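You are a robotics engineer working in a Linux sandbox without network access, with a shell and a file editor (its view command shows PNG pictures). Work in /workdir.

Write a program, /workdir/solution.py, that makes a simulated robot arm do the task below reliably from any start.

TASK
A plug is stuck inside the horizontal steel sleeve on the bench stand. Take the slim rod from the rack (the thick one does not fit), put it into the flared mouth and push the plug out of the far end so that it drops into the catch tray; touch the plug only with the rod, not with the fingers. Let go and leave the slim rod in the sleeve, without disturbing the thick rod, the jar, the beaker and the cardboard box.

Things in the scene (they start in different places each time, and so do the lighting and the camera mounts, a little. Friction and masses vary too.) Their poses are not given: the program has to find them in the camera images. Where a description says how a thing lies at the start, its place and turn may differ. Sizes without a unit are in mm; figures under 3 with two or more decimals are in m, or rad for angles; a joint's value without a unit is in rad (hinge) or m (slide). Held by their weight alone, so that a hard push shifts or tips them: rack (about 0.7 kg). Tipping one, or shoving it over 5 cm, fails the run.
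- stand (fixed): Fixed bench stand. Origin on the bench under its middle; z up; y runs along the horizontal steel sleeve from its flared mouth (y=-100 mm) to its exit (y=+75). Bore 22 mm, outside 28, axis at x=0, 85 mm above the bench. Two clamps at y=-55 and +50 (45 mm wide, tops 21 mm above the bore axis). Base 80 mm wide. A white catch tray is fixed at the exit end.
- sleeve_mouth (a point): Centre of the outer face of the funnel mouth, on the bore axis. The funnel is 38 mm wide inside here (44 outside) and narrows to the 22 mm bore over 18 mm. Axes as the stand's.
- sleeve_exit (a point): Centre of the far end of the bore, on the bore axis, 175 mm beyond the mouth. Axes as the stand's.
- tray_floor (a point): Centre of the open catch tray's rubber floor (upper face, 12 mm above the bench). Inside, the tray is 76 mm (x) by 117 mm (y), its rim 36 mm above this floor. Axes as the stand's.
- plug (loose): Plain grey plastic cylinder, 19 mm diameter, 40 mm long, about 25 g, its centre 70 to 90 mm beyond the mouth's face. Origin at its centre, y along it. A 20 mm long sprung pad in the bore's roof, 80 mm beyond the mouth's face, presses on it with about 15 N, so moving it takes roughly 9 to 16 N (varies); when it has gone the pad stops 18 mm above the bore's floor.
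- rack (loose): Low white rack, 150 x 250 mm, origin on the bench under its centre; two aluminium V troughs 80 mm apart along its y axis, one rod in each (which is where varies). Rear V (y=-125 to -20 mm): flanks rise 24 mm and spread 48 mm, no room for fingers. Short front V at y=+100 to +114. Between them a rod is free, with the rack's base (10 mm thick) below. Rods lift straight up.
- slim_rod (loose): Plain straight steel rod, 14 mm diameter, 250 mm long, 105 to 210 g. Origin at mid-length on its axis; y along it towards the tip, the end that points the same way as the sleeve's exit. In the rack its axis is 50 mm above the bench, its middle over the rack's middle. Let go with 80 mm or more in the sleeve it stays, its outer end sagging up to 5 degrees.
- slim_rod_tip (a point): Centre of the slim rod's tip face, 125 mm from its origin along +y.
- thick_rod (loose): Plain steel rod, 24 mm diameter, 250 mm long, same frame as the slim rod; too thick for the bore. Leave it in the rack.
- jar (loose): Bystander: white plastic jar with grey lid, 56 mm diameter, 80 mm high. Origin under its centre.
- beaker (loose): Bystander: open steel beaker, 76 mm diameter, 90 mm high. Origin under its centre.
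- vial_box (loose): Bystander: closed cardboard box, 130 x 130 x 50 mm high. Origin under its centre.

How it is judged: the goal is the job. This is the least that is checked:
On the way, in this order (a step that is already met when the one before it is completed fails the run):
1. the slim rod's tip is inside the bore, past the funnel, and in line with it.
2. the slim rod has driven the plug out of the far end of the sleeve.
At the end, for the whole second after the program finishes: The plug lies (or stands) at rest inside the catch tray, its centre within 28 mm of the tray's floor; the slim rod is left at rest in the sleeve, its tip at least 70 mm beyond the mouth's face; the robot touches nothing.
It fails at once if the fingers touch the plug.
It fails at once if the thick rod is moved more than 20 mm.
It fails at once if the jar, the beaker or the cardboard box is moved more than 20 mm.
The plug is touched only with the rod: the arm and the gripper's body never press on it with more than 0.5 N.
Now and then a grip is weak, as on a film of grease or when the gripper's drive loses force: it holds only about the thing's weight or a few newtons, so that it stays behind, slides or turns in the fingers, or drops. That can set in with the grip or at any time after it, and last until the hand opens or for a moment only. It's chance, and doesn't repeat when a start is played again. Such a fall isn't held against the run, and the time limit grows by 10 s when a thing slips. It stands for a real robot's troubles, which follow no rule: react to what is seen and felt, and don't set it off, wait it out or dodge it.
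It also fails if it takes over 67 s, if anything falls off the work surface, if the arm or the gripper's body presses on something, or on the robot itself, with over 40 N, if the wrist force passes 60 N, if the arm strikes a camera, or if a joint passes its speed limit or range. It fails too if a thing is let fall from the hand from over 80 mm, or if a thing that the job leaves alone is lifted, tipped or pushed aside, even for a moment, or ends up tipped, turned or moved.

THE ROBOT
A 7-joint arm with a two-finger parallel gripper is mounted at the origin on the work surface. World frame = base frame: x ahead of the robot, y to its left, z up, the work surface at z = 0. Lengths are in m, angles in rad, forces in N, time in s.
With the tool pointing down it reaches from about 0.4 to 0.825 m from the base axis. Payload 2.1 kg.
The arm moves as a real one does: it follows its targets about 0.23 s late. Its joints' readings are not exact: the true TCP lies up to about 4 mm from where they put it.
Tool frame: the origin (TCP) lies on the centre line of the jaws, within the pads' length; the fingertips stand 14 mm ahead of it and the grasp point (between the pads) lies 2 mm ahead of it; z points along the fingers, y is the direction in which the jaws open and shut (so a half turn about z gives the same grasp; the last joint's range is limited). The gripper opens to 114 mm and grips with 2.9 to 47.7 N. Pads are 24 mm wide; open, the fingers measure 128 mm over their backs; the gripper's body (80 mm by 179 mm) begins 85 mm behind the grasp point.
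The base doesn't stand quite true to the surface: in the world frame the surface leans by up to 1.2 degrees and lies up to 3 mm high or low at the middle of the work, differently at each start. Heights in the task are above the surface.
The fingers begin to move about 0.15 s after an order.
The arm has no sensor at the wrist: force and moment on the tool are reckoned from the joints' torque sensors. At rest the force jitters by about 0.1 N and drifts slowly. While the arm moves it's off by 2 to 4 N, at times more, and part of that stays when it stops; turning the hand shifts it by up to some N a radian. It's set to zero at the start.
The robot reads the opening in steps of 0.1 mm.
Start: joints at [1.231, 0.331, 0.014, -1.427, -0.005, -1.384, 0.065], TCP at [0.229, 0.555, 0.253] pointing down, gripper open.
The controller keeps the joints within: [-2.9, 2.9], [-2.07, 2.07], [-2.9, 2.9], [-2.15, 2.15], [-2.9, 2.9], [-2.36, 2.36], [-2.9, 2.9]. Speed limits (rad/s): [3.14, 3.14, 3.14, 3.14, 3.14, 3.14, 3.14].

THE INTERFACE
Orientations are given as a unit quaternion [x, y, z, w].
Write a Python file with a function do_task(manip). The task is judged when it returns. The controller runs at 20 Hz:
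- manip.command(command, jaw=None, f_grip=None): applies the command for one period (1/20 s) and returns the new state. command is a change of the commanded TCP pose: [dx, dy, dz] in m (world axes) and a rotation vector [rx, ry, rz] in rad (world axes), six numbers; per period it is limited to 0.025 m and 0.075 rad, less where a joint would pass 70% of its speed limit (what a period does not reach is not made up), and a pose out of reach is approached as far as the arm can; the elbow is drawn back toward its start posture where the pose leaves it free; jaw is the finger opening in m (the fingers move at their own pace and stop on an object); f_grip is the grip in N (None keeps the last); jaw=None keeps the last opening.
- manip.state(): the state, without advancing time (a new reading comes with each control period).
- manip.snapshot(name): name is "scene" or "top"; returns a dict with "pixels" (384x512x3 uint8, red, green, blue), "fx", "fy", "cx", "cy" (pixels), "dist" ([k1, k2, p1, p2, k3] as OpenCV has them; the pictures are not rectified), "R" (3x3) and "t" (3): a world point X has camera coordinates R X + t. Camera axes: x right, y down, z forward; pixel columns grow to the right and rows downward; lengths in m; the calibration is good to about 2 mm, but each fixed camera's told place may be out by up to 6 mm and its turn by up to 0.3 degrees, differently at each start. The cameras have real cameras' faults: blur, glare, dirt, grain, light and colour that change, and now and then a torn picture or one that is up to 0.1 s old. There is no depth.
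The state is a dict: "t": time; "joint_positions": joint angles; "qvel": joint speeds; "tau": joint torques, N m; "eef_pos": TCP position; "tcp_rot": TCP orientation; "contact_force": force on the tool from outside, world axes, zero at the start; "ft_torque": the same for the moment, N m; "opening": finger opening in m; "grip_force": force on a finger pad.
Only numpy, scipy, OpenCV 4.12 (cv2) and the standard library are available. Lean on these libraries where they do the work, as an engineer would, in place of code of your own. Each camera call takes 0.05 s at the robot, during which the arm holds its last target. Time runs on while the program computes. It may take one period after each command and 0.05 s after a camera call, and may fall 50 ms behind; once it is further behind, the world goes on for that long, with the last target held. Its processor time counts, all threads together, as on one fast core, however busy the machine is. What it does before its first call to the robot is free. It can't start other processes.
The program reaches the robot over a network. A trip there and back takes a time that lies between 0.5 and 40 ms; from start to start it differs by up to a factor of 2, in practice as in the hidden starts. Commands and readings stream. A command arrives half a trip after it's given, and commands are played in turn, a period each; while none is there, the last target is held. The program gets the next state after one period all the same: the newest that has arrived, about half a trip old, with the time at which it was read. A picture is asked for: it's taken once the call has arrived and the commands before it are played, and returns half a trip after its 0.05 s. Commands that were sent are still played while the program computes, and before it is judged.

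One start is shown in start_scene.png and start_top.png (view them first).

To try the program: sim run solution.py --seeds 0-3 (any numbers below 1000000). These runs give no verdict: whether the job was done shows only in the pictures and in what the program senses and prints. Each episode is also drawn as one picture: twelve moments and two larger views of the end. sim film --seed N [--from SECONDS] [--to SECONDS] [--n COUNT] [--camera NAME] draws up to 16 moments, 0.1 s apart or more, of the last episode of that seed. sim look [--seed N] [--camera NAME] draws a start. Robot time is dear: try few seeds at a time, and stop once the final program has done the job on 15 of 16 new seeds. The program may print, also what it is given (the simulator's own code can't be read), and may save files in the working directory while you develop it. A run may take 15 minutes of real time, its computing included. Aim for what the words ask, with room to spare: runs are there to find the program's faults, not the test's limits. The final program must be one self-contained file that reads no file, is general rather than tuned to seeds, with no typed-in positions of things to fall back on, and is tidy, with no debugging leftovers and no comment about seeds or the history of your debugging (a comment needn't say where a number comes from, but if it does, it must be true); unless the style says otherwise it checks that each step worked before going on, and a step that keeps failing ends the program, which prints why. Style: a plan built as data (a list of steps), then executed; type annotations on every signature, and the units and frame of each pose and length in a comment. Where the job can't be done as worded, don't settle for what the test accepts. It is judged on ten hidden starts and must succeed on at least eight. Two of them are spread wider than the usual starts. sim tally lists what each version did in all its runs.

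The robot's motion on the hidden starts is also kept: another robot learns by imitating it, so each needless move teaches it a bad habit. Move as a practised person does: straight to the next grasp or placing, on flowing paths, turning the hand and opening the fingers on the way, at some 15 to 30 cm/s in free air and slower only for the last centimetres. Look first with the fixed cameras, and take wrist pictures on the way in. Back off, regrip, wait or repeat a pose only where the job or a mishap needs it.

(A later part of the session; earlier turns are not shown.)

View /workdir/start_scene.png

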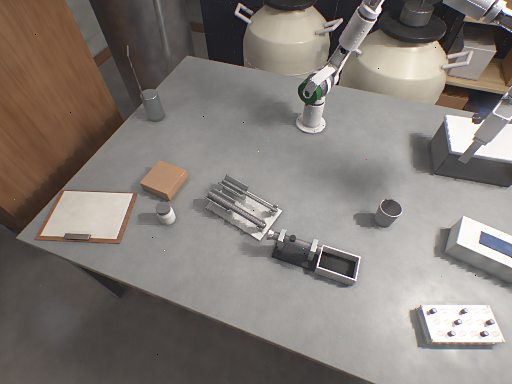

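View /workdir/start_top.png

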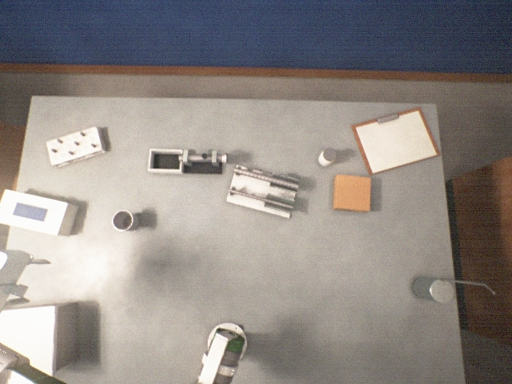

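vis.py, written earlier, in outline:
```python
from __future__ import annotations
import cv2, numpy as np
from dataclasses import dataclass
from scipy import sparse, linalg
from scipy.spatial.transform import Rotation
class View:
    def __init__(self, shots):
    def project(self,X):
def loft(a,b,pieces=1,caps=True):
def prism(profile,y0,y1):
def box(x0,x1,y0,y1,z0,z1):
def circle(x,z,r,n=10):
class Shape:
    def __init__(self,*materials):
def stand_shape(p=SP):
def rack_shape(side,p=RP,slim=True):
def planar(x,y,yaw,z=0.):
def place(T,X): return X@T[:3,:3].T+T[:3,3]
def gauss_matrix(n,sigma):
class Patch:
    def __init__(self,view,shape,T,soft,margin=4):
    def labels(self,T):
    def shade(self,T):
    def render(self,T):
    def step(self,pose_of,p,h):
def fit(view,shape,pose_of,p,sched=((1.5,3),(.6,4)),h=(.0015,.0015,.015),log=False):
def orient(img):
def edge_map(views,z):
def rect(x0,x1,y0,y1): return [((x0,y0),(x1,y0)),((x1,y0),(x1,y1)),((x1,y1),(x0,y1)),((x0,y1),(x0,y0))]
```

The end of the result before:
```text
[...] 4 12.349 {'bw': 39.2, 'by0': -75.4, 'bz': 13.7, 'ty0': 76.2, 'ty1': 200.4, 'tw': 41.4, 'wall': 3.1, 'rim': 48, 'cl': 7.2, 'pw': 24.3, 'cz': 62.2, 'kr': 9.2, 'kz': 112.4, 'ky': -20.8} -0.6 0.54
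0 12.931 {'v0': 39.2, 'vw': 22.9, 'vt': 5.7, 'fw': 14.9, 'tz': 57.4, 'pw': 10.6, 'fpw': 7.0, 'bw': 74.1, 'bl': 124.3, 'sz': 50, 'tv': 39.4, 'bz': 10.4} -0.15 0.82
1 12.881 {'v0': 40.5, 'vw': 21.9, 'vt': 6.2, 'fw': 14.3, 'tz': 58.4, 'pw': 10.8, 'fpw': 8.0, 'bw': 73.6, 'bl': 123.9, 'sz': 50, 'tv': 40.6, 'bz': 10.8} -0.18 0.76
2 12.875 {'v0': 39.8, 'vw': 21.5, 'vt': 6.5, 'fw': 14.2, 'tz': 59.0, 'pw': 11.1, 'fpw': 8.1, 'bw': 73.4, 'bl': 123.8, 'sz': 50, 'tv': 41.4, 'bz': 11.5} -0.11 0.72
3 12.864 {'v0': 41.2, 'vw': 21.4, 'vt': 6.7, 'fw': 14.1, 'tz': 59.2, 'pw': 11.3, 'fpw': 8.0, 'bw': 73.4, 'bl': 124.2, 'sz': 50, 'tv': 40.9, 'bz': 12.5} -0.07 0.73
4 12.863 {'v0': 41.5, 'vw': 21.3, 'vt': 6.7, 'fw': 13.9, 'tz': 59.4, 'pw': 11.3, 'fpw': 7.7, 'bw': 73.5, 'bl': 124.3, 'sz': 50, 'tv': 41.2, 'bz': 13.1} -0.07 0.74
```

```bash
cd /workdir; sed -i "s/^SP=dict.*/SP=dict(bw=39.4,by0=-75.5,bz=13,ty0=76.3,ty1=200.4,tw=41.4,wall=3.2,rim=48,cl=7.3,pw=22,cz=62,kr=9.3,kz=112,ky=-20.5)/; s/^RP=dict.*/RP=dict(v0=40.5,vw=22,vt=6,fw=14,tz=57.5,pw=11,fpw=8,bw=74,bl=124.3,sz=50,tv=40.5,bz=10.5)/" vis.py
mkdir -p logs; cat > exp_tail.py <<'E'
import pickle
def do_task(manip):
    log=[];shots={}
    def snap(tag):
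        shots[tag]=({c:[manip.snapshot(c) for _ in range(1)] for c in('top','scene')},manip.state())
    snap('start'); V=[View(shots['start'][0][c]) for c in('top','scene')]
    yw=np.radians(np.arange(-30,31,5)); P=lambda p:planar(*p)
    a=search(V,STAND_E,yw)[0][1]; b=search(V,RACK_E,yw)[0][1]
    S=np.mean([fit(v,stand_shape(),P,a)[0] for v in V],0)
    R={sd:[fit(v,rack_shape(sd),P,b) for v in V] for sd in(-1,1)}
    sd=min(R,key=lambda k:R[k][0][1].cost*R[k][1][1].cost); Rk=np.mean([x[0] for x in R[sd]],0)
    print(S,Rk,sd,manip.state()['t'])
    s=manip.state(); cmd={'p':s['eef_pos'].copy(),'r':Rotation.from_quat(s['tcp_rot'])}
    def down(yaw):
        c,s=np.cos(yaw),np.sin(yaw); return Rotation.from_matrix(np.array([[-s,c,0],[c,s,0],[0,0,-1]]).T)
    def step(p,r,tag,jaw=None,f=None):
        st=manip.command(np.r_[p-cmd['p'],(r*cmd['r'].inv()).as_rotvec()],jaw,f); cmd['p']=p.copy(); cmd['r']=r
        log.append((tag,p.copy(),r.as_quat(),st)); return st
    def hold(n,tag,jaw=None,f=None):
        for _ in range(n): step(cmd['p'],cmd['r'],tag,jaw,f)
    def move(pts,r,T,tag,jaw=None,lim=None):
        pts=np.array([cmd['p']]+pts); r0=cmd['r']; rv=(r*r0.inv()).as_rotvec(); n=int(T*20); f0=manip.state()['contact_force']
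        for i in range(1,n+1):
            u=i/n; u=u*u*(3-2*u); q=pts
            while len(q)>1: q=q[:-1]*(1-u)+q[1:]*u
            st=step(q[0],Rotation.from_rotvec(rv*u)*r0,tag,jaw)
            if lim and np.linalg.norm(st['contact_force']-f0)>lim: print('stopped',tag); return False
        return True
    mm=lambda T,*x:place(T,np.array(x)*MM)
    TR,TS=planar(*Rk),planar(*S); up=np.array([0,0,1.])
    g=mm(TR,40*sd,6,55)
    move([g+.2*up,g+.045*up],down(Rk[2]),3.5,'hover',.05); hold(12,'hover_w'); snap('hover')
    move([g],down(Rk[2]),.8,'desc'); hold(10,'desc_w'); snap('open')
    hold(20,'close',0,45); snap('closed')
    move([g+.09*up],down(Rk[2]),1,'lift'); hold(10,'lift_w'); snap('lift')
    pre=mm(TS,0,-100-119-15,90)
    move([pre+.09*up,pre],down(S[2]),2,'carry'); hold(12,'carry_w'); snap('pre')
    ok=move([mm(TS,0,-100-119+95,90)],down(S[2]),4,'ins',lim=25); hold(10,'ins_w'); snap('in')
    if ok:
        hold(15,'rel',.034); snap('rel')
        move([mm(TS,0,-100-119+5,81)],down(S[2]),1.2,'back'); hold(10,'back_w'); snap('back')
        hold(15,'close2',0); snap('closed2')
        move([mm(TS,0,-100-119+25,88)],down(S[2]),.8,'lvl',lim=20)
        move([mm(TS,0,-100-119+88,88)],down(S[2]),2,'push',lim=20); hold(10,'push_w'); snap('out')
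        hold(10,'rel2',.04)
        move([cmd['p']+.08*up],down(S[2]),1,'away'); hold(6,'end'); snap('end')
    pickle.dump((log,shots,S,Rk,sd),open('/workdir/logs/e_%.3f.pkl'%S[0],'wb'))
E
cat vis.py exp_tail.py > exp.py; sim run exp.py --seeds 2; ls logs pics
```

```text
seed 2: ran (26.62 s, 0.79 s of it while the program computed)
  peaks (forces smoothed over 0.04 s; joint_speed as a share of its limit): {'wrist_N': 9.12, 'joint_speed': 0.31}
  printed:
    [ 0.6648207   0.08993854 -0.12355663] [0.49565013 0.04756642 0.04745697] 1 0.8917
seed 2 drawn, picture: /workdir/pics/film_25_2.png
1 run
logs:
e_0.665.pkl

pics:
film_25_2.png
look_1.png
look_2.png
```

View /workdir/pics/film_25_2.png

```bash
cd /workdir; cat > show.py <<'E'
import pickle,sys
from vis import *
np.set_printoptions(linewidth=200,suppress=True,precision=1)
log,shots,S,Rk,sd=pickle.load(open(sys.argv[1],'rb'))
for i,(tag,p,q,st) in enumerate(log):
    if i%3==0 or tag in('close','rel'):
        print('%-8s %.2f'%(tag,st['t']),p*1e3,(st['eef_pos']-p)*1e3,np.degrees((Rotation.from_quat(st['tcp_rot'])*Rotation.from_quat(q).inv()).as_rotvec()),'F',st['contact_force'],'M',st['ft_torque']*10,'%.1f %.1f'%(st['opening']*1e3,st['grip_force']))
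rows=[]
for tag in('hover','closed','lift','pre','in','back','out','end'):
    sh,st=shots[tag]
    for c in('top','scene'):
        v=View(sh[c]); u,w=v.project(st['eef_pos']+[0,0,.02]).astype(int)
        rows.append(cv2.resize(sh[c][0]['pixels'][w-55:w+45,u-60:u+60,::-1],None,fx=4,fy=4,interpolation=cv2.INTER_CUBIC))
cv2.imwrite('z.png',np.vstack([np.hstack(rows[i:i+4]) for i in range(0,16,4)]))
E
python3 show.py logs/e_0.665.pkl
```

View /workdir/z.png

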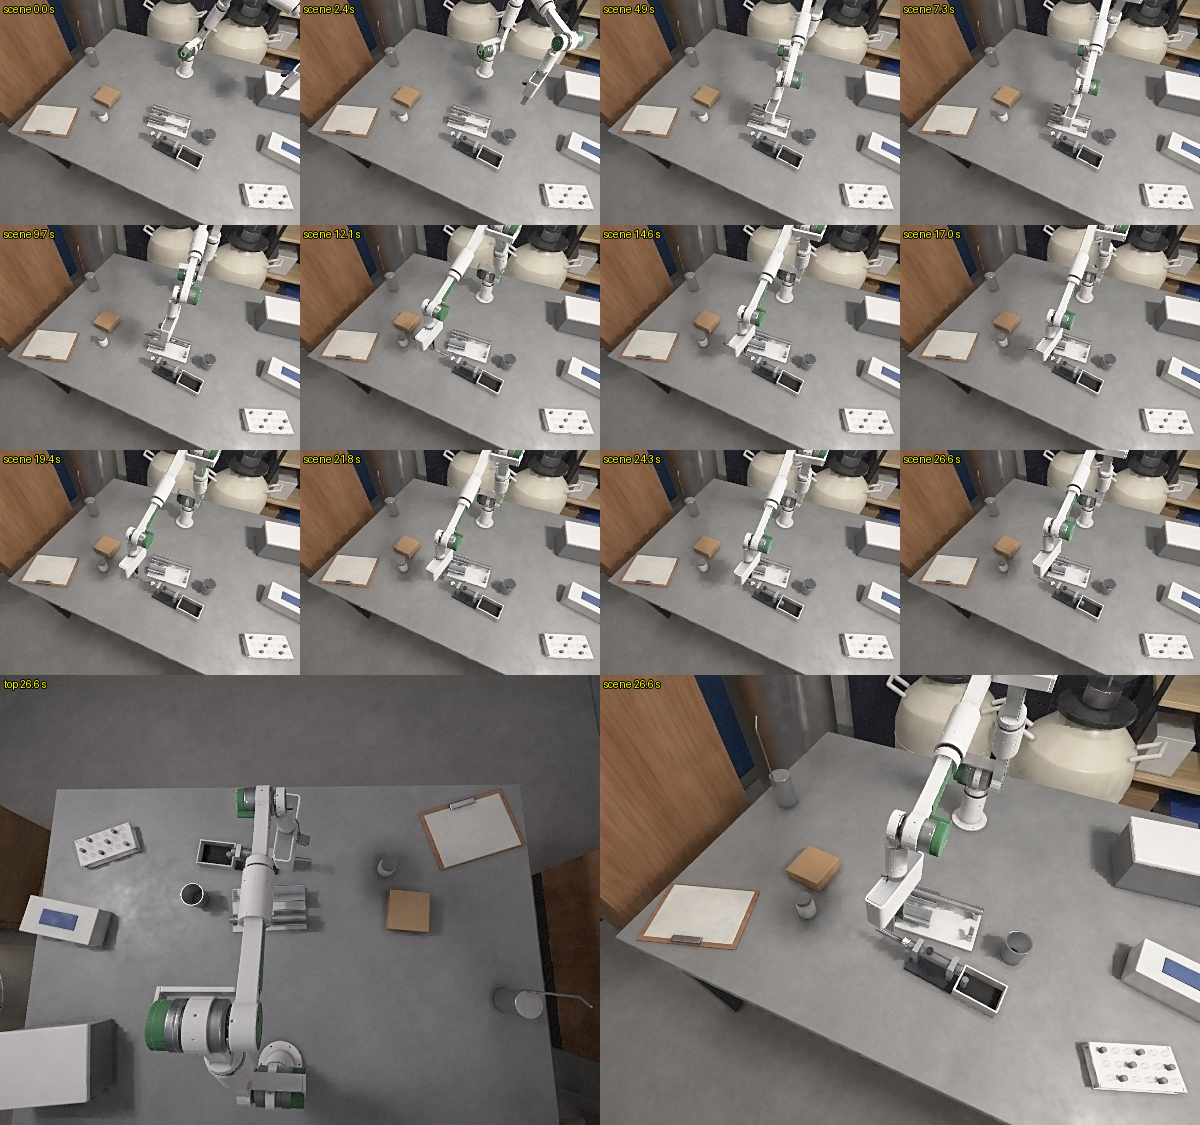

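```text
hover    0.94 [226.  554.7 250.4] [-0.4  0.6  0. ] [ 0. -0. -0.] F [ 0.3 -0.1 -0. ] M [0.1 0.1 0. ] 113.6 0.0
hover    1.09 [231.4 546.  250.4] [-5.8  9.3  0.4] [ 0.  -0.  -0.2] F [-0.1 -0.3  0.5] M [ 0.  -0.3 -0.3] 110.6 0.0
hover    1.24 [242.7 527.7 250.5] [-14.1  22.6   1.8] [ 0.1 -0.1 -0.3] F [-0.1  1.4  0.8] M [-0.5  0.   0.9] 92.4 0.0
hover    1.39 [259.  501.5 250.4] [-19.1  33.8   2.3] [-0.  -0.3 -0.8] F [ 0.3  0.6 -0.1] M [0.1 0.4 0.5] 72.2 0.0
hover    1.54 [279.2 468.8 249.9] [-24.5  44.    3. ] [-0.  -0.3 -1.2] F [-0.2 -0.9  0.1] M [ 0.6 -0.  -0.8] 53.2 0.0
hover    1.69 [302.5 431.3 248.8] [-29.1  52.4   3.9] [-0.  -0.3 -1.6] F [-0.9 -0.1 -0.1] M [ 0.3 -0.1 -0.4] 50.2 0.0
hover    1.84 [327.6 390.7 246.8] [-32.3  58.4   5.3] [ 0.  -0.3 -1.9] F [ 0.5 -0.2 -1.1] M [ 0.6  1.1 -0. ] 50.0 0.0
hover    1.99 [353.7 348.6 243.8] [-34.1  61.9   6.8] [ 0.  -0.4 -2.1] F [-0.2  0.3 -0. ] M [-0.1  0.1  0.1] 50.0 0.0
hover    2.14 [379.9 306.4 239.5] [-34.6  63.2   8.6] [ 0.  -0.4 -2.3] F [-0.2 -0.2  0.1] M [ 0.   0.1 -0.1] 50.0 0.0
hover    2.29 [405.3 265.4 233.8] [-33.9  62.3  10.6] [ 0.1 -0.4 -2.3] F [-0.2 -0.2  0.6] M [-0.2 -0.4 -0.2] 50.0 0.0
hover    2.44 [429.2 226.7 226.8] [-32.3  59.7  12.7] [ 0.1 -0.4 -2.2] F [-0.4 -0.3 -1.8] M [ 0.6  1.1 -0.3] 50.0 0.0
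hover    2.59 [451.1 191.4 218.2] [-29.9  55.3  16.4] [ 0.2 -0.5 -2.2] F [-0.2 -0.6  0.7] M [-0.1 -0.4 -0.4] 50.0 0.0
hover    2.74 [470.6 159.9 208.4] [-26.9  49.9  18.8] [ 0.3 -0.5 -2.2] F [ 0.9  0.3 -0.5] M [-0.2  0.8  0.5] 50.0 0.0
hover    2.89 [487.3 132.9 197.3] [-23.7  43.4  20.3] [ 0.2 -0.5 -2.3] F [-0.   0.1 -0.8] M [0.1 0.5 0.1] 50.0 0.0
hover    3.04 [501.3 110.4 185.2] [-21.   35.8  20.8] [ 0.1 -0.4 -2.3] F [-0.6 -1.1  0.1] M [ 0.2 -0.3 -0.9] 50.0 0.0
hover    3.19 [512.4  92.5 172.5] [-17.6  28.   21.3] [ 0.1 -0.3 -2.3] F [-0.2 -1.   0.1] M [ 0.2 -0.1 -0.7] 50.0 0.0
hover    3.34 [520.9  78.8 159.5] [-13.6  19.5  22.3] [ 0.1 -0.3 -2.3] F [ 1.4 -0.1  0.2] M [-0.2  0.5  0.3] 50.0 0.0
hover    3.49 [527.   69.  146.6] [-9.2 13.2 23.2] [ 0.1 -0.4 -2.2] F [-0.1 -1.4  0.9] M [ 0.2 -0.7 -0.9] 50.0 0.0
hover    3.64 [531.   62.4 134.4] [-4.2  8.2 24.1] [ 0.1 -0.6 -2. ] F [-0.1 -0.1  0.9] M [-0.2 -0.6  0. ] 50.0 0.0
hover    3.79 [533.4  58.5 123.2] [-1.5  4.8 22. ] [ 0.1 -0.5 -1.8] F [ 0.1 -0.4  1.2] M [-0.1 -0.8 -0.2] 50.0 0.0
hover    3.94 [534.7  56.5 113.7] [ 0.3  3.  18.6] [ 0.1 -0.4 -1.5] F [0.2 0.2 0.2] M [-0.2 -0.1  0.1] 50.0 0.0
hover    4.09 [535.2  55.7 106.4] [ 1.5  2.2 14.9] [ 0.1 -0.3 -1.1] F [ 1.2 -0.3  1.1] M [ 0.  -0.2 -0.1] 50.0 0.0
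hover    4.24 [535.3  55.5 101.7] [ 2.2  2.1 11.1] [ 0.1 -0.3 -0.6] F [-0.1  0.6  1. ] M [-0.3 -0.8  0.4] 50.0 0.0
hover    4.39 [535.3  55.5 100. ] [2.7 0.5 6.8] [ 0.1 -0.3 -0.3] F [2.4 0.1 1.1] M [-0.2  0.1  0.3] 50.0 0.0
hover_w  4.54 [535.3  55.5 100. ] [ 2.8 -0.2  3.6] [ 0.1 -0.3 -0.1] F [1.  0.9 1.8] M [-0.6 -0.9  0.9] 50.0 0.0
hover_w  4.69 [535.3  55.5 100. ] [ 2.9 -0.5  2.4] [ 0.1 -0.3 -0. ] F [1.1 0.3 1.7] M [-0.3 -0.7  0.3] 50.0 0.0
hover_w  4.84 [535.3  55.5 100. ] [ 2.8 -0.6  1.5] [ 0.1 -0.2 -0. ] F [1.7 0.5 1.1] M [-0.3 -0.   0.5] 50.0 0.0
hover_w  4.99 [535.3  55.5 100. ] [ 2.7 -0.7  0.8] [ 0.  -0.2 -0. ] F [1.7 0.4 0.9] M [-0.3  0.1  0.4] 50.0 0.0
desc     5.25 [535.3  55.5  95.8] [ 2.9 -0.6  5.5] [ 0.1 -0.2 -0. ] F [1.1 0.1 0.9] M [-0.1  0.   0.1] 50.0 0.0
desc     5.40 [535.3  55.5  85.8] [ 3.2 -0.5 14.1] [ 0.1 -0.4 -0. ] F [0.2 0.3 1.4] M [-0.2 -0.8  0.2] 50.0 0.0
desc     5.55 [535.3  55.5  73.3] [ 3.4 -0.5 20.5] [ 0.1 -0.5 -0.1] F [-0.2 -0.3  0.9] M [ 0.  -0.4 -0.1] 50.0 0.0
desc     5.70 [535.3  55.5  62. ] [ 3.2 -0.5 20.2] [ 0.1 -0.4 -0. ] F [ 0.7 -0.4  1.3] M [ 0.1 -0.5 -0.2] 50.0 0.0
desc     5.85 [535.3  55.5  55.5] [ 3.  -0.6 14.8] [ 0.1 -0.3 -0. ] F [ 0.1 -0.2  0.6] M [ 0.  -0.3 -0. ] 50.0 0.0
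desc_w   6.00 [535.3  55.5  55. ] [ 2.8 -0.5  6.8] [ 0.1 -0.3 -0.1] F [-0.   0.4  0.3] M [-0.2 -0.3  0.3] 50.0 0.0
desc_w   6.15 [535.3  55.5  55. ] [ 2.9 -0.6  3.5] [ 0.1 -0.3 -0. ] F [0.6 0.6 0.1] M [-0.3  0.1  0.5] 50.0 0.0
desc_w   6.30 [535.3  55.5  55. ] [ 3.  -0.6  2.6] [ 0.1 -0.3 -0.1] F [ 1.4 -0.4 -0. ] M [ 0.1  0.6 -0.2] 50.0 0.0
close    6.55 [535.3  55.5  55. ] [ 2.9 -0.6  1.9] [ 0.1 -0.3 -0.1] F [ 0.5 -0.5 -0.1] M [ 0.2  0.4 -0.4] 50.0 0.0
close    6.60 [535.3  55.5  55. ] [ 2.8 -0.6  1.8] [ 0.1 -0.3 -0.1] F [ 0.3 -0.4 -0.2] M [ 0.2  0.4 -0.3] 50.0 0.0
close    6.65 [535.3  55.5  55. ] [ 2.8 -0.6  1.7] [ 0.1 -0.3 -0.1] F [ 0.3 -0.2 -0.1] M [ 0.1  0.3 -0.1] 50.0 0.0
close    6.70 [535.3  55.5  55. ] [ 2.8 -0.6  1.6] [ 0.1 -0.2 -0. ] F [ 0.5 -0.4 -0.3] M [ 0.2  0.6 -0.3] 47.0 0.0
close    6.75 [535.3  55.5  55. ] [ 2.8 -0.6  1.5] [ 0.1 -0.2 -0. ] F [ 0.8 -0.2 -0.3] M [ 0.1  0.7 -0.1] 41.7 0.0
close    6.80 [535.3  55.5  55. ] [ 2.7 -0.6  1.4] [ 0.1 -0.2 -0. ] F [ 1.  -0.4 -0.4] M [ 0.2  0.8 -0.2] 35.4 0.0
close    6.85 [535.3  55.5  55. ] [ 2.7 -0.6  1.3] [ 0.1 -0.2 -0. ] F [ 0.9 -0.3 -0.1] M [ 0.1  0.6 -0.2] 28.8 0.0
close    6.90 [535.3  55.5  55. ] [ 2.7 -0.6  1.2] [ 0.1 -0.2 -0. ] F [ 0.8 -0.2 -0.2] M [ 0.1  0.6 -0. ] 22.1 0.0
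close    6.95 [535.3  55.5  55. ] [ 2.6 -0.6  1.1] [ 0.1 -0.2 -0. ] F [ 0.8  0.  -0.1] M [-0.1  0.6  0.1] 15.3 0.1
close    7.00 [535.3  55.5  55. ] [ 2.1 -0.8  1.1] [ 0.  -0.1  0.1] F [ 0.6 -0.6  0.7] M [-0.2  0.3  1.1] 13.1 44.9
close    7.05 [535.3  55.5  55. ] [ 2.1 -0.7  1.1] [ 0.  -0.1  0.1] F [ 0.5 -0.6  0.5] M [0.  0.2 1.4] 13.1 44.9
close    7.10 [535.3  55.5  55. ] [ 2.1 -0.7  1.1] [ 0.  -0.1  0.1] F [ 0.4 -0.7 -0. ] M [-0.1  0.2  1.3] 13.1 44.9
close    7.15 [535.3  55.5  55. ] [ 2.1 -0.7  1.2] [ 0.  -0.1  0.1] F [ 0.5 -0.5 -0.3] M [-0.2  0.1  1.5] 13.1 44.9
close    7.20 [535.3  55.5  55. ] [ 2.2 -0.7  1.2] [ 0.  -0.1  0.1] F [-0.1 -0.4 -0.3] M [-0.2 -0.2  1.7] 13.1 44.9
close    7.25 [535.3  55.5  55. ] [ 2.1 -0.6  1.3] [ 0.1 -0.1  0. ] F [-0.4 -0.4 -0.4] M [-0.1 -0.3  1.4] 13.1 44.9
close    7.30 [535.3  55.5  55. ] [ 2.2 -0.6  1.5] [ 0.1 -0.2 -0. ] F [-0.3 -0.4 -0.5] M [ 0.1 -0.3  1.2] 13.1 44.9
close    7.35 [535.3  55.5  55. ] [ 2.2 -0.5  1.6] [ 0.1 -0.2 -0. ] F [-0.4  0.1 -0.8] M [-0.1 -0.1  1.4] 13.1 44.9
close    7.40 [535.3  55.5  55. ] [ 2.3 -0.5  1.7] [ 0.1 -0.2 -0.1] F [-0.2  0.4 -0.9] M [-0.1 -0.1  1.5] 13.1 44.9
close    7.45 [535.3  55.5  55. ] [ 2.3 -0.5  1.8] [ 0.1 -0.2 -0.1] F [-0.2  0.3 -1.1] M [-0.1  0.   1.2] 13.1 44.9
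close    7.50 [535.3  55.5  55. ] [ 2.3 -0.5  1.9] [ 0.1 -0.2 -0.1] F [-0.5  0.4 -1.2] M [-0.  -0.   1.2] 13.1 44.9
lift     7.70 [535.3  55.5  57.5] [ 2.3 -0.6 -0.5] [ 0.1 -0.2 -0.1] F [-0.4  0.1 -1.7] M [0.2 0.2 0.6] 13.1 44.9
lift     7.85 [535.3  55.5  69.1] [  2.5  -0.6 -10.7] [ 0.1 -0.3 -0.2] F [-0.5  0.5 -2.5] M [0.1 0.3 0.3] 13.1 44.9
lift     8.00 [535.3  55.5  86.7] [  0.5  -1.  -21.4] [ 0.1 -0.1 -0.1] F [ 0.7 -0.7 -2.5] M [ 0.4  0.8 -0.5] 13.1 44.9
lift     8.15 [535.3  55.5 106.7] [  1.4  -0.8 -26.3] [ 0.1 -0.1 -0.1] F [-0.2 -0.8 -2.5] M [ 0.4  0.3 -0.6] 13.1 44.9
lift     8.30 [535.3  55.5 125.6] [  4.   -0.4 -26.1] [ 0.1 -0.5 -0.1] F [ 0.4  1.1 -3. ] M [-0.2  1.2  0.8] 13.1 44.9
lift     8.45 [535.3  55.5 139.5] [  3.4  -0.5 -21.3] [ 0.1 -0.4 -0.1] F [ 1.8 -0.  -2.5] M [0.2 1.5 0.1] 13.1 44.9
lift     8.60 [535.3  55.5 145. ] [  3.4  -0.5 -11.1] [ 0.1 -0.4 -0.1] F [ 0.5 -0.5 -2.4] M [ 0.5  1.  -0.4] 13.1 44.9
lift_w   8.75 [535.3  55.5 145. ] [ 3.2 -0.5 -2. ] [ 0.1 -0.4 -0.1] F [ 0.7 -0.7 -3.1] M [ 0.5  1.6 -0.5] 13.1 44.9
lift_w   8.90 [535.3  55.5 145. ] [ 2.9 -0.6  0.9] [ 0.1 -0.3 -0.1] F [ 1.6 -0.4 -2.4] M [ 0.4  1.2 -0.3] 13.1 44.9
lift_w   9.05 [535.3  55.5 145. ] [ 2.8 -0.6  1.7] [ 0.1 -0.3 -0.1] F [ 1.3 -0.3 -2.6] M [ 0.4  1.2 -0.2] 13.1 44.9
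carry    9.31 [536.8  52.6 145.5] [1.4 2.3 1.6] [ 0.1 -0.3  0. ] F [ 1.1 -0.6 -2.8] M [ 0.6  1.3 -0.5] 13.1 44.9
carry    9.46 [543.8  38.8 147.8] [-4.9 14.3  0.3] [ 0.1 -0.3  0.3] F [ 0.3 -0.6 -1.7] M [ 0.9  0.1 -0.8] 13.1 44.9
carry    9.61 [555.2  16.5 150.9] [-11.8  28.3   0.1] [ 0.1 -0.3  0.8] F [ 0.3  1.  -1.4] M [ 0.4 -0.1  0.5] 13.1 44.9
carry    9.76 [569.2 -11.  153.7] [-16.   37.6  -0.7] [ 0.1 -0.3  1.1] F [-0.7  1.  -2.1] M [0.1 0.2 0.6] 13.1 44.9
carry    9.91 [584.1 -40.3 154.8] [-18.   41.7   0.2] [ 0.1 -0.3  1.2] F [ 0.4 -1.  -3.3] M [ 0.8  1.5 -0.8] 13.1 44.9
carry    10.06 [598.3 -68.3 153.3] [-18.2  41.6   3.2] [ 0.1 -0.3  1.3] F [-0.2  0.3 -2.4] M [0.2 0.6 0.3] 13.1 44.9
carry    10.21 [610.8 -92.8 148.8] [-16.4  37.9   7.4] [ 0.  -0.3  1.4] F [ 0.4  0.1 -1.7] M [-0.   0.1  0.2] 13.1 44.9
carry    10.36 [ 620.8 -112.5  141.1] [-13.3  31.4  11.9] [ 0.  -0.3  1.4] F [ 0.  -0.6 -2.1] M [ 0.4  0.3 -0.4] 13.1 44.9
carry    10.51 [ 628.  -126.6  130.8] [-8.8 22.5 16. ] [-0.1 -0.5  1.3] F [-0.3 -0.1 -2. ] M [-0.2  0.1  0.1] 13.1 44.9
carry    10.66 [ 632.5 -135.5  119.1] [-5.6 14.  18.6] [-0.  -0.4  1.2] F [ 1.2  1.1 -1.1] M [-0.6  0.   1.2] 13.1 44.9
carry    10.81 [ 634.9 -140.1  107.4] [-2.2  7.9 19.4] [ 0.  -0.4  1.1] F [ 0.8 -0.8 -1.8] M [ 0.4  0.3 -0.4] 13.1 44.9
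carry    10.96 [ 635.8 -141.9   97.5] [ 0.6  4.4 17.9] [ 0.1 -0.3  1. ] F [ 1.1 -1.3 -2. ] M [ 0.5  0.5 -0.6] 13.1 44.9
carry    11.11 [ 636.  -142.3   91.3] [ 3.8  2.7 15.2] [ 0.1 -0.4  0.8] F [ 0.5 -0.1 -0.6] M [-0.2 -0.5  0.1] 13.1 44.9
carry_w  11.26 [ 636.  -142.3   90. ] [4.8 1.6 8.6] [ 0.  -0.5  0.4] F [ 0.5 -0.  -1.4] M [ 0.1 -0.3  0. ] 13.1 44.9
carry_w  11.41 [ 636.  -142.3   90. ] [2.2 0.6 4.3] [ 0.1 -0.1  0.1] F [-0.2 -0.8 -1.2] M [ 0.4 -0.5 -0.6] 13.1 44.9
carry_w  11.56 [ 636.  -142.3   90. ] [ 2.7 -0.2  2.9] [ 0.1 -0.2 -0. ] F [-0.3 -1.  -2.1] M [ 0.6 -0.  -0.8] 13.1 44.9
carry_w  11.71 [ 636.  -142.3   90. ] [ 2.7 -0.5  2.1] [ 0.1 -0.2 -0.1] F [ 0.2 -1.2 -2. ] M [ 0.6  0.3 -0.9] 13.1 44.9
ins      11.96 [ 636.  -142.2   90. ] [ 2.6 -0.6  1.1] [ 0.1 -0.2 -0.1] F [ 0.8 -0.8 -1.3] M [ 0.4 -0.1 -0.5] 13.1 44.9
ins      12.11 [ 636.1 -141.5   90. ] [ 2.5 -1.3  0.7] [ 0.1 -0.2 -0.1] F [ 0.9 -0.8 -1.7] M [ 0.5  0.3 -0.5] 13.1 44.9
ins      12.26 [ 636.3 -139.9   90. ] [ 2.3 -2.4  0.6] [ 0.1 -0.2 -0.1] F [ 0.8 -0.8 -2.1] M [ 0.5  0.6 -0.4] 13.1 44.9
ins      12.41 [ 636.6 -137.6   90. ] [ 2.4 -3.5  1.4] [ 0.  -0.2 -0.1] F [ 1.  -1.1 -1.8] M [ 0.6  0.4 -0.6] 13.1 44.9
ins      12.56 [ 636.9 -134.6   90. ] [ 2.3 -4.8  1.9] [ 0.  -0.3 -0.1] F [ 0.8 -0.9 -2.1] M [ 0.6  0.6 -0.5] 13.1 44.9
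ins      12.71 [ 637.4 -130.9   90. ] [ 2.  -6.8  2.1] [ 0.  -0.3 -0.2] F [ 0.  -1.6 -1.4] M [ 0.6 -0.2 -1.1] 13.1 44.9
ins      12.86 [ 637.9 -126.7   90. ] [ 1.9 -7.7  2.2] [ 0.  -0.3 -0.2] F [-0.6 -1.5 -1.2] M [ 0.7 -0.6 -1.2] 13.1 44.9
ins      13.01 [ 638.5 -122.1   90. ] [ 2.  -7.8  2.2] [ 0.  -0.3 -0.1] F [ 0.  -1.  -2.3] M [ 0.6  0.4 -0.8] 13.1 44.9
ins      13.16 [ 639.1 -117.    90. ] [ 2.  -8.1  2.2] [ 0.  -0.3 -0.1] F [-0.3 -1.4 -1.6] M [ 0.8 -0.2 -1.1] 13.1 44.9
ins      13.31 [ 639.8 -111.5   90. ] [ 2.  -8.4  2.2] [ 0.  -0.3 -0. ] F [-0.1 -0.3 -1.7] M [ 0.3 -0.1 -0.2] 13.1 44.9
ins      13.46 [ 640.5 -105.8   90. ] [ 1.9 -8.8  2.2] [ 0.  -0.3 -0. ] F [-0.7 -1.4 -1.9] M [ 0.7 -0.2 -1.1] 13.1 44.9
ins      13.61 [641.2 -99.9  90. ] [ 1.9 -9.2  2.2] [ 0.  -0.3 -0. ] F [ 0.4 -0.3 -2.5] M [ 0.4  0.6 -0.1] 13.1 44.9
ins      13.76 [642.  -93.8  90. ] [ 1.9 -9.5  2.2] [ 0.  -0.3 -0. ] F [ 1.2 -0.6 -3.3] M [ 0.7  1.7 -0.3] 13.1 44.9
ins      13.91 [642.8 -87.7  90. ] [ 1.8 -9.7  2.2] [ 0.  -0.3 -0. ] F [ 1.1 -1.  -2.8] M [ 0.8  1.2 -0.5] 13.1 44.9
ins      14.06 [643.5 -81.6  90. ] [ 1.8 -9.7  2.2] [ 0.  -0.3 -0. ] F [ 0.4 -0.5 -3. ] M [ 0.6  1.1 -0.3] 13.1 44.9
ins      14.21 [644.3 -75.5  90. ] [ 1.8 -9.7  2.2] [ 0.  -0.3 -0. ] F [ 0.9  0.1 -2.2] M [0.3 0.7 0.3] 13.1 44.9
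ins      14.36 [645.  -69.6  90. ] [ 1.9 -9.5  2.2] [ 0.  -0.3 -0. ] F [ 0.1 -0.5 -2.3] M [ 0.5  0.5 -0.3] 13.1 44.9
ins      14.51 [645.7 -63.9  90. ] [ 1.9 -9.3  2.2] [ 0.  -0.3 -0.1] F [ 0.7 -0.8 -2.3] M [ 0.7  0.7 -0.5] 13.1 44.9
ins      14.66 [646.4 -58.4  90. ] [ 1.9 -8.9  2.2] [ 0.  -0.3 -0. ] F [ 1.2 -0.  -1.8] M [0.3 0.5 0.1] 13.1 44.9
ins      14.81 [647.  -53.3  90. ] [  1.7 -11.1   2.4] [-0.2 -0.3 -0. ] F [-0.2 -1.8 -2.7] M [-2.8  1.4 -0.2] 13.1 44.9
ins      14.96 [647.6 -48.7  90. ] [  1.5 -15.6   2.8] [-0.6 -0.3  0.1] F [ 0.7 -4.6 -2. ] M [-9.4  1.5  0.4] 13.1 44.9
ins      15.11 [648.1 -44.5  90. ] [  0.5 -18.7   2.9] [-0.7 -0.2 -0.4] F [-2.4 -6.3 -1.8] M [-13.    2.    0.3] 13.1 44.9
ins      15.26 [648.6 -40.8  90. ] [  0.5 -18.9   3. ] [-0.8 -0.3 -0.5] F [-0.7 -7.2 -1.7] M [-12.9   2.6  -0.4] 13.1 44.9
ins      15.41 [649.  -37.8  90. ] [  0.4 -18.9   2.9] [-0.8 -0.2 -0.6] F [ 0.3 -7.2 -0.9] M [-15.    2.4   0.2] 13.1 44.9
ins      15.56 [649.2 -35.5  90. ] [  0.1 -20.5   3.1] [-1.  -0.2 -0.8] F [-1.1 -8.7 -0.5] M [-17.3   1.8   0. ] 13.1 44.9
ins      15.71 [649.4 -33.9  90. ] [  0.4 -17.3   2.8] [-0.9 -0.2 -1. ] F [-0.9 -8.2 -2.6] M [-15.    2.5  -1. ] 13.1 44.9
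ins      15.86 [649.5 -33.2  90. ] [  0.4 -15.9   2.8] [-0.8 -0.2 -1. ] F [-1.4 -6.8 -2.9] M [-15.4   2.2  -0.1] 13.1 44.9
ins_w    16.01 [649.5 -33.1  90. ] [  0.6 -14.7   2.7] [-0.8 -0.2 -1. ] F [-1.5 -7.  -1.8] M [-15.8   1.3  -0.3] 13.1 44.9
ins_w    16.16 [649.5 -33.1  90. ] [  0.6 -14.4   2.8] [-0.8 -0.2 -1. ] F [-1.4 -6.9 -1.8] M [-15.7   1.3  -0.1] 13.1 44.9
ins_w    16.31 [649.5 -33.1  90. ] [  0.6 -14.2   2.7] [-0.8 -0.2 -1. ] F [-1.1 -7.1 -2. ] M [-15.5   1.6  -0.2] 13.1 44.9
rel      16.57 [649.5 -33.1  90. ] [  0.7 -13.9   2.7] [-0.8 -0.2 -1. ] F [-0.8 -6.8 -1.9] M [-15.7   1.6  -0. ] 13.1 44.9
rel      16.62 [649.5 -33.1  90. ] [  0.7 -13.9   2.7] [-0.8 -0.2 -1. ] F [-0.9 -6.7 -2. ] M [-15.5   1.6  -0. ] 13.1 44.9
rel      16.67 [649.5 -33.1  90. ] [  0.7 -13.9   2.7] [-0.8 -0.2 -1. ] F [-0.8 -6.9 -2. ] M [-15.6   1.6  -0.1] 13.1 44.9
rel      16.72 [649.5 -33.1  90. ] [ 1.4 -9.6  2.7] [-0.2 -0.3 -0.8] F [ 0.5 -2.5  0. ] M [-0.6  0.8 -0.5] 16.0 0.0
rel      16.77 [649.5 -33.1  90. ] [ 2.  -1.3  2. ] [ 0.3 -0.3 -0.4] F [-0.7 -2.5  1.2] M [-1.3  0.3 -0.8] 21.5 0.0
rel      16.82 [649.5 -33.1  90. ] [3.2 6.1 1.9] [ 0.5 -0.4  0.2] F [-0.6  0.1  0.4] M [ 1.5 -0.  -1.1] 27.8 0.0
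rel      16.87 [649.5 -33.1  90. ] [4.5 7.7 1.7] [ 0.5 -0.6  0.1] F [-0.3 -0.3 -0.2] M [ 0.4  0.2 -0.6] 31.8 0.2
rel      16.92 [649.5 -33.1  90. ] [4.5 6.7 2. ] [ 0.4 -0.6  0.4] F [ 0.  -1.6  1.1] M [-0.1 -0.7 -1. ] 33.3 0.0
rel      16.97 [649.5 -33.1  90. ] [3.6 6.6 1.8] [ 0.3 -0.5  0.1] F [ 0.4 -1.2 -0.5] M [ 0.2  0.4 -0.7] 33.8 0.0
rel      17.02 [649.5 -33.1  90. ] [2.8 6.7 2. ] [ 0.3 -0.3  0.2] F [ 0.6 -0.6 -1.1] M [ 0.3  1.3 -0.1] 33.9 0.0
rel      17.07 [649.5 -33.1  90. ] [2.3 6.5 2. ] [ 0.3 -0.2  0.2] F [ 0.4 -0.6 -1.4] M [ 0.5  1.2 -0.4] 33.9 0.0
rel      17.12 [649.5 -33.1  90. ] [2.2 5.5 2.2] [ 0.2 -0.2  0.1] F [ 0.3 -0.  -0.5] M [-0.1  0.8  0.1] 33.9 0.0
rel      17.17 [649.5 -33.1  90. ] [2.3 4.6 2.4] [ 0.2 -0.2  0.1] F [-0.4 -0.2 -1.1] M [ 0.3  0.8 -0.3] 34.1 0.0
rel      17.22 [649.5 -33.1  90. ] [2.4 3.8 2.5] [ 0.2 -0.2  0.1] F [-0.2  0.1 -1. ] M [ 0.1  0.8 -0. ] 34.1 0.0
rel      17.27 [649.5 -33.1  90. ] [2.4 3.  2.6] [ 0.1 -0.2  0.1] F [ 0.  -0.3 -1.1] M [ 0.3  1.  -0.1] 34.1 0.0
back     17.42 [649.5 -33.6  90. ] [2.8 1.4 2.9] [ 0.1 -0.3 -0. ] F [-0.3 -0.1 -1.1] M [ 0.2  0.9 -0.1] 34.1 0.0
back     17.57 [648.7 -39.7  89.3] [3.7 6.2 3.6] [ 0.1 -0.4 -0. ] F [ 0.1  0.1 -1.3] M [ 0.3  1.1 -0. ] 34.1 0.0
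back     17.72 [647.3 -51.5  88.1] [ 5.3 13.6  4.8] [ 0.  -0.4 -0. ] F [ 0.1  0.1 -0.4] M [ 0.2  0.5 -0. ] 34.1 0.0
back     17.87 [645.4 -66.7  86.6] [ 7.1 19.3  6.1] [ 0.  -0.5 -0. ] F [-0.5 -0.2 -0.5] M [ 0.4  0.3 -0.3] 34.1 0.0
back     18.02 [643.3 -83.3  84.9] [ 7.8 22.5  6.1] [ 0.  -0.6 -0. ] F [ 1.2 -1.2  0.2] M [ 0.5  0.5 -0.7] 34.1 0.0
back     18.17 [641.3 -99.3  83.3] [ 6.8 22.7  5.2] [ 0.  -0.4 -0.1] F [1.4 0.6 0.7] M [-0.4  0.2  0.8] 34.1 0.0
back     18.32 [ 639.7 -112.4   82. ] [ 6.  20.   4.6] [ 0.  -0.4 -0.1] F [-0.4  0.7  0.1] M [-0.4 -0.2  0.6] 34.1 0.0
back     18.47 [ 638.7 -120.7   81.2] [ 5.  14.3  3.8] [ 0.  -0.3 -0.1] F [-0.6 -0.  -0.1] M [-0.2 -0.  -0.1] 34.1 0.0
back_w   18.62 [ 638.4 -122.4   81. ] [3.5 5.9 2.7] [ 0.  -0.3 -0.1] F [-0.3  0.7 -0.7] M [-0.4  0.5  0.7] 34.1 0.0
back_w   18.77 [ 638.4 -122.4   81. ] [2.6 0.5 2.1] [ 0.  -0.3 -0.1] F [ 0.   0.5 -0.6] M [-0.3  0.6  0.5] 34.1 0.0
back_w   18.92 [ 638.4 -122.4   81. ] [ 2.5 -0.4  2. ] [ 0.  -0.3 -0.1] F [0.2 0.9 0.1] M [-0.6  0.2  0.8] 34.1 0.0
back_w   19.07 [ 638.4 -122.4   81. ] [ 2.4 -0.6  2. ] [ 0.  -0.3 -0.1] F [-0.2  0.6 -0.3] M [-0.2  0.3  0.4] 34.1 0.0
close2   19.32 [ 638.4 -122.4   81. ] [ 2.6 -0.6  1.9] [ 0.  -0.3 -0. ] F [-0.   1.  -0.2] M [-0.3  0.3  0.7] 34.1 0.0
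close2   19.47 [ 638.4 -122.4   81. ] [ 2.7 -0.5  1.9] [ 0.  -0.3 -0. ] F [ 0.2  1.  -0.4] M [-0.3  0.5  0.8] 19.4 0.0
close2   19.62 [ 638.4 -122.4   81. ] [ 2.2 -0.6  1.8] [ 0.1 -0.2  0.1] F [-1.5  0.4  0.5] M [-0.2 -1.   0.2] 9.7 37.6
close2   19.77 [ 638.4 -122.4   81. ] [ 2.1 -0.6  1.8] [ 0.1 -0.2  0. ] F [-0.8  0.  -0.2] M [ 0.1 -0.  -0.1] 9.7 37.6
close2   19.92 [ 638.4 -122.4   81. ] [ 2.5 -0.6  1.8] [ 0.  -0.2  0.1] F [-0.8  0.2 -0.5] M [-0.   0.6  0.3] 9.7 37.6
lvl      20.18 [ 638.7 -120.6   81.6] [ 2.5 -2.5  1.1] [ 0.  -0.2  0. ] F [-1.2 -0.1 -1. ] M [-0.   1.2  0.3] 9.7 37.6
lvl      20.32 [ 639.2 -116.2   83.2] [ 2.  -6.9 -0.4] [ 0.  -0.2 -0.1] F [-1.4 -0.4 -1. ] M [-0.7  1.6  0.5] 9.7 37.7
lvl      20.48 [ 639.9 -110.7   85.2] [  0.8 -12.2  -2.1] [-0.  -0.2 -0.4] F [-0.7 -1.6 -1.4] M [-1.8  2.   0.5] 9.7 37.5
lvl      20.62 [ 640.5 -105.7   86.9] [  1.  -14.3  -1.6] [-0.5 -0.2 -0.3] F [-0.4 -3.9 -2.4] M [-7.4  1.8 -0.4] 9.7 37.4
lvl      20.77 [ 640.9 -102.8   87.9] [ -0.9 -16.9  -0.2] [-0.7 -0.  -0.8] F [-1.1 -7.6 -2.3] M [-15.4   2.9  -0.3] 9.7 37.3
push     20.93 [ 641.  -102.1   88. ] [ -0.9 -15.4   1. ] [-0.8 -0.  -0.8] F [-1.2 -7.2 -2. ] M [-16.4   2.3  -0.1] 9.7 37.3
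push     21.07 [641.2 -99.9  88. ] [ -1.2 -16.2   1.5] [-0.8 -0.  -0.9] F [-0.7 -6.2 -2.8] M [-16.4   3.2   0.8] 9.7 37.3
push     21.23 [641.7 -96.1  88. ] [ -1.2 -17.6   1.6] [-0.7 -0.  -0.8] F [-1.6 -6.4 -1.9] M [-12.4   1.7  -0.1] 9.7 37.3
push     21.38 [642.4 -91.   88. ] [3.6 0.1 0.9] [ 0.5 -0.4  0. ] F [ 0.9  0.8 -1. ] M [ 0.1  1.  -0.3] 9.7 37.4
push     21.52 [643.1 -85.   88. ] [ 2.5 -3.1  1.3] [ 0.3 -0.3 -0.1] F [-0.1 -0.5 -1.3] M [-1.3 -0.  -0.6] 9.7 37.3
push     21.68 [643.9 -78.3  88. ] [ 1.3 -6.   1.7] [ 0.2 -0.1  0.1] F [ 0.6 -0.5 -1. ] M [-0.9 -0.  -0.3] 9.7 37.3
push     21.82 [644.8 -71.3  88. ] [ 1.3 -9.2  2.1] [ 0.1 -0.2  0.2] F [ 0.6 -1.5 -1.8] M [-0.8  0.8 -0.7] 9.7 37.3
push     21.98 [645.7 -64.3  88. ] [  1.5 -10.8   2.3] [ 0.1 -0.3  0.1] F [ 0.4 -2.3 -1.6] M [-0.3  0.7 -1.4] 9.7 37.3
push     22.12 [646.5 -57.7  88. ] [  1.5 -11.8   2.5] [-0.  -0.3 -0. ] F [ 1.1 -0.6 -0.3] M [-1.6  0.6  0.2] 9.7 37.5
push     22.27 [647.2 -51.6  88. ] [  1.4 -12.4   2.6] [-0.1 -0.3 -0.1] F [ 0.5 -0.9  1.3] M [-2.7  0.3  0.3] 9.7 37.8
push     22.43 [647.9 -46.6  88. ] [  1.5 -14.5   2.9] [-0.4 -0.3 -0.1] F [-0.3 -3.  -0.3] M [-2.   1.2 -1. ] 9.7 37.9
push     22.57 [648.3 -42.7  88. ] [  2.2 -10.6   3.3] [-0.3 -0.4 -0. ] F [-0.7 -4.1  1.6] M [-3.3  2.4 -1.4] 9.7 38.3
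push     22.73 [648.6 -40.5  88. ] [ 2.3 -8.9  3.6] [-0.2 -0.4 -0.2] F [-0.8 -3.1  2.9] M [-4.   2.  -0.6] 9.7 38.4
push_w   22.88 [648.7 -40.1  88. ] [ 2.6 -6.4  3.8] [-0.2 -0.4 -0.2] F [-0.5 -2.8  3.7] M [-5.   2.9  0.1] 9.7 38.7
push_w   23.02 [648.7 -40.1  88. ] [ 3.2 -3.5  4.1] [-0.1 -0.4 -0.1] F [-1.4 -3.   5.9] M [-6.2  3.   0.4] 9.7 39.1
push_w   23.18 [648.7 -40.1  88. ] [ 3.3 -2.8  4.1] [-0.1 -0.5 -0.1] F [-2.1 -3.4  6.4] M [-6.2  2.7 -0. ] 9.7 39.1
push_w   23.32 [648.7 -40.1  88. ] [ 3.3 -2.5  4.1] [-0.1 -0.5 -0.1] F [-2.3 -3.3  6.4] M [-6.3  2.7  0.1] 9.7 39.1
rel2     23.57 [648.7 -40.1  88. ] [ 3.3 -2.3  4.1] [-0.1 -0.5 -0.1] F [-2.5 -3.6  6.7] M [-6.5  2.5 -0.1] 9.7 39.1
rel2     23.73 [648.7 -40.1  88. ] [4.8 9.1 2.8] [ 0.8 -0.6  0.1] F [-0.2 -2.2 -0.1] M [ 0.3 -0.  -1.4] 24.4 0.0
rel2     23.88 [648.7 -40.1  88. ] [5.7 8.9 2.6] [ 0.6 -0.7  0.1] F [ 0.5 -0.9  2. ] M [-0.2 -1.2 -0.5] 38.8 0.0
away     24.02 [648.7 -40.1  90.2] [3.2 6.4 0.1] [ 0.4 -0.3  0.2] F [0.4 1.4 0.5] M [-0.5  0.1  1.1] 40.0 0.0
away     24.18 [648.7 -40.1 100.5] [  2.2   2.5 -10. ] [ 0.2 -0.1  0. ] F [1.1 0.4 0.5] M [-0.4 -0.   0.5] 40.0 0.0
away     24.32 [648.7 -40.1 116.2] [  1.3   0.7 -21. ] [ 0.1  0.1 -0.1] F [ 0.5 -0.1 -0.8] M [0.1 0.7 0. ] 40.0 0.0
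away     24.48 [648.7 -40.1 134. ] [  2.4  -0.3 -24.3] [ 0.1 -0.1 -0.1] F [ 0.6 -0.4 -0.9] M [ 0.3  0.9 -0.2] 40.0 0.0
away     24.62 [648.7 -40.1 150.7] [  2.9  -1.  -23.5] [ 0.  -0.3 -0.1] F [ 0.3 -1.3  0.1] M [ 0.5  0.2 -0.9] 40.0 0.0
away     24.77 [648.7 -40.1 163.1] [  3.   -1.7 -18.7] [-0.  -0.3 -0.2] F [-0.6 -0.2 -0.1] M [ 0.2 -0.  -0.3] 40.0 0.0
away     24.93 [648.7 -40.1 168. ] [ 3.  -1.7 -9.5] [-0.  -0.3 -0.1] F [ 0.6 -0.7 -0.3] M [ 0.4  0.7 -0.5] 40.0 0.0
end      25.07 [648.7 -40.1 168. ] [ 3.  -1.  -1.4] [ 0.  -0.3 -0.1] F [ 0.3  0.2 -1.3] M [0.2 1.4 0.3] 40.0 0.0
end      25.23 [648.7 -40.1 168. ] [ 2.8 -0.7  1. ] [ 0.  -0.3 -0.1] F [ 0.7 -0.1 -1.6] M [0.4 1.7 0.1] 40.0 0.0
```

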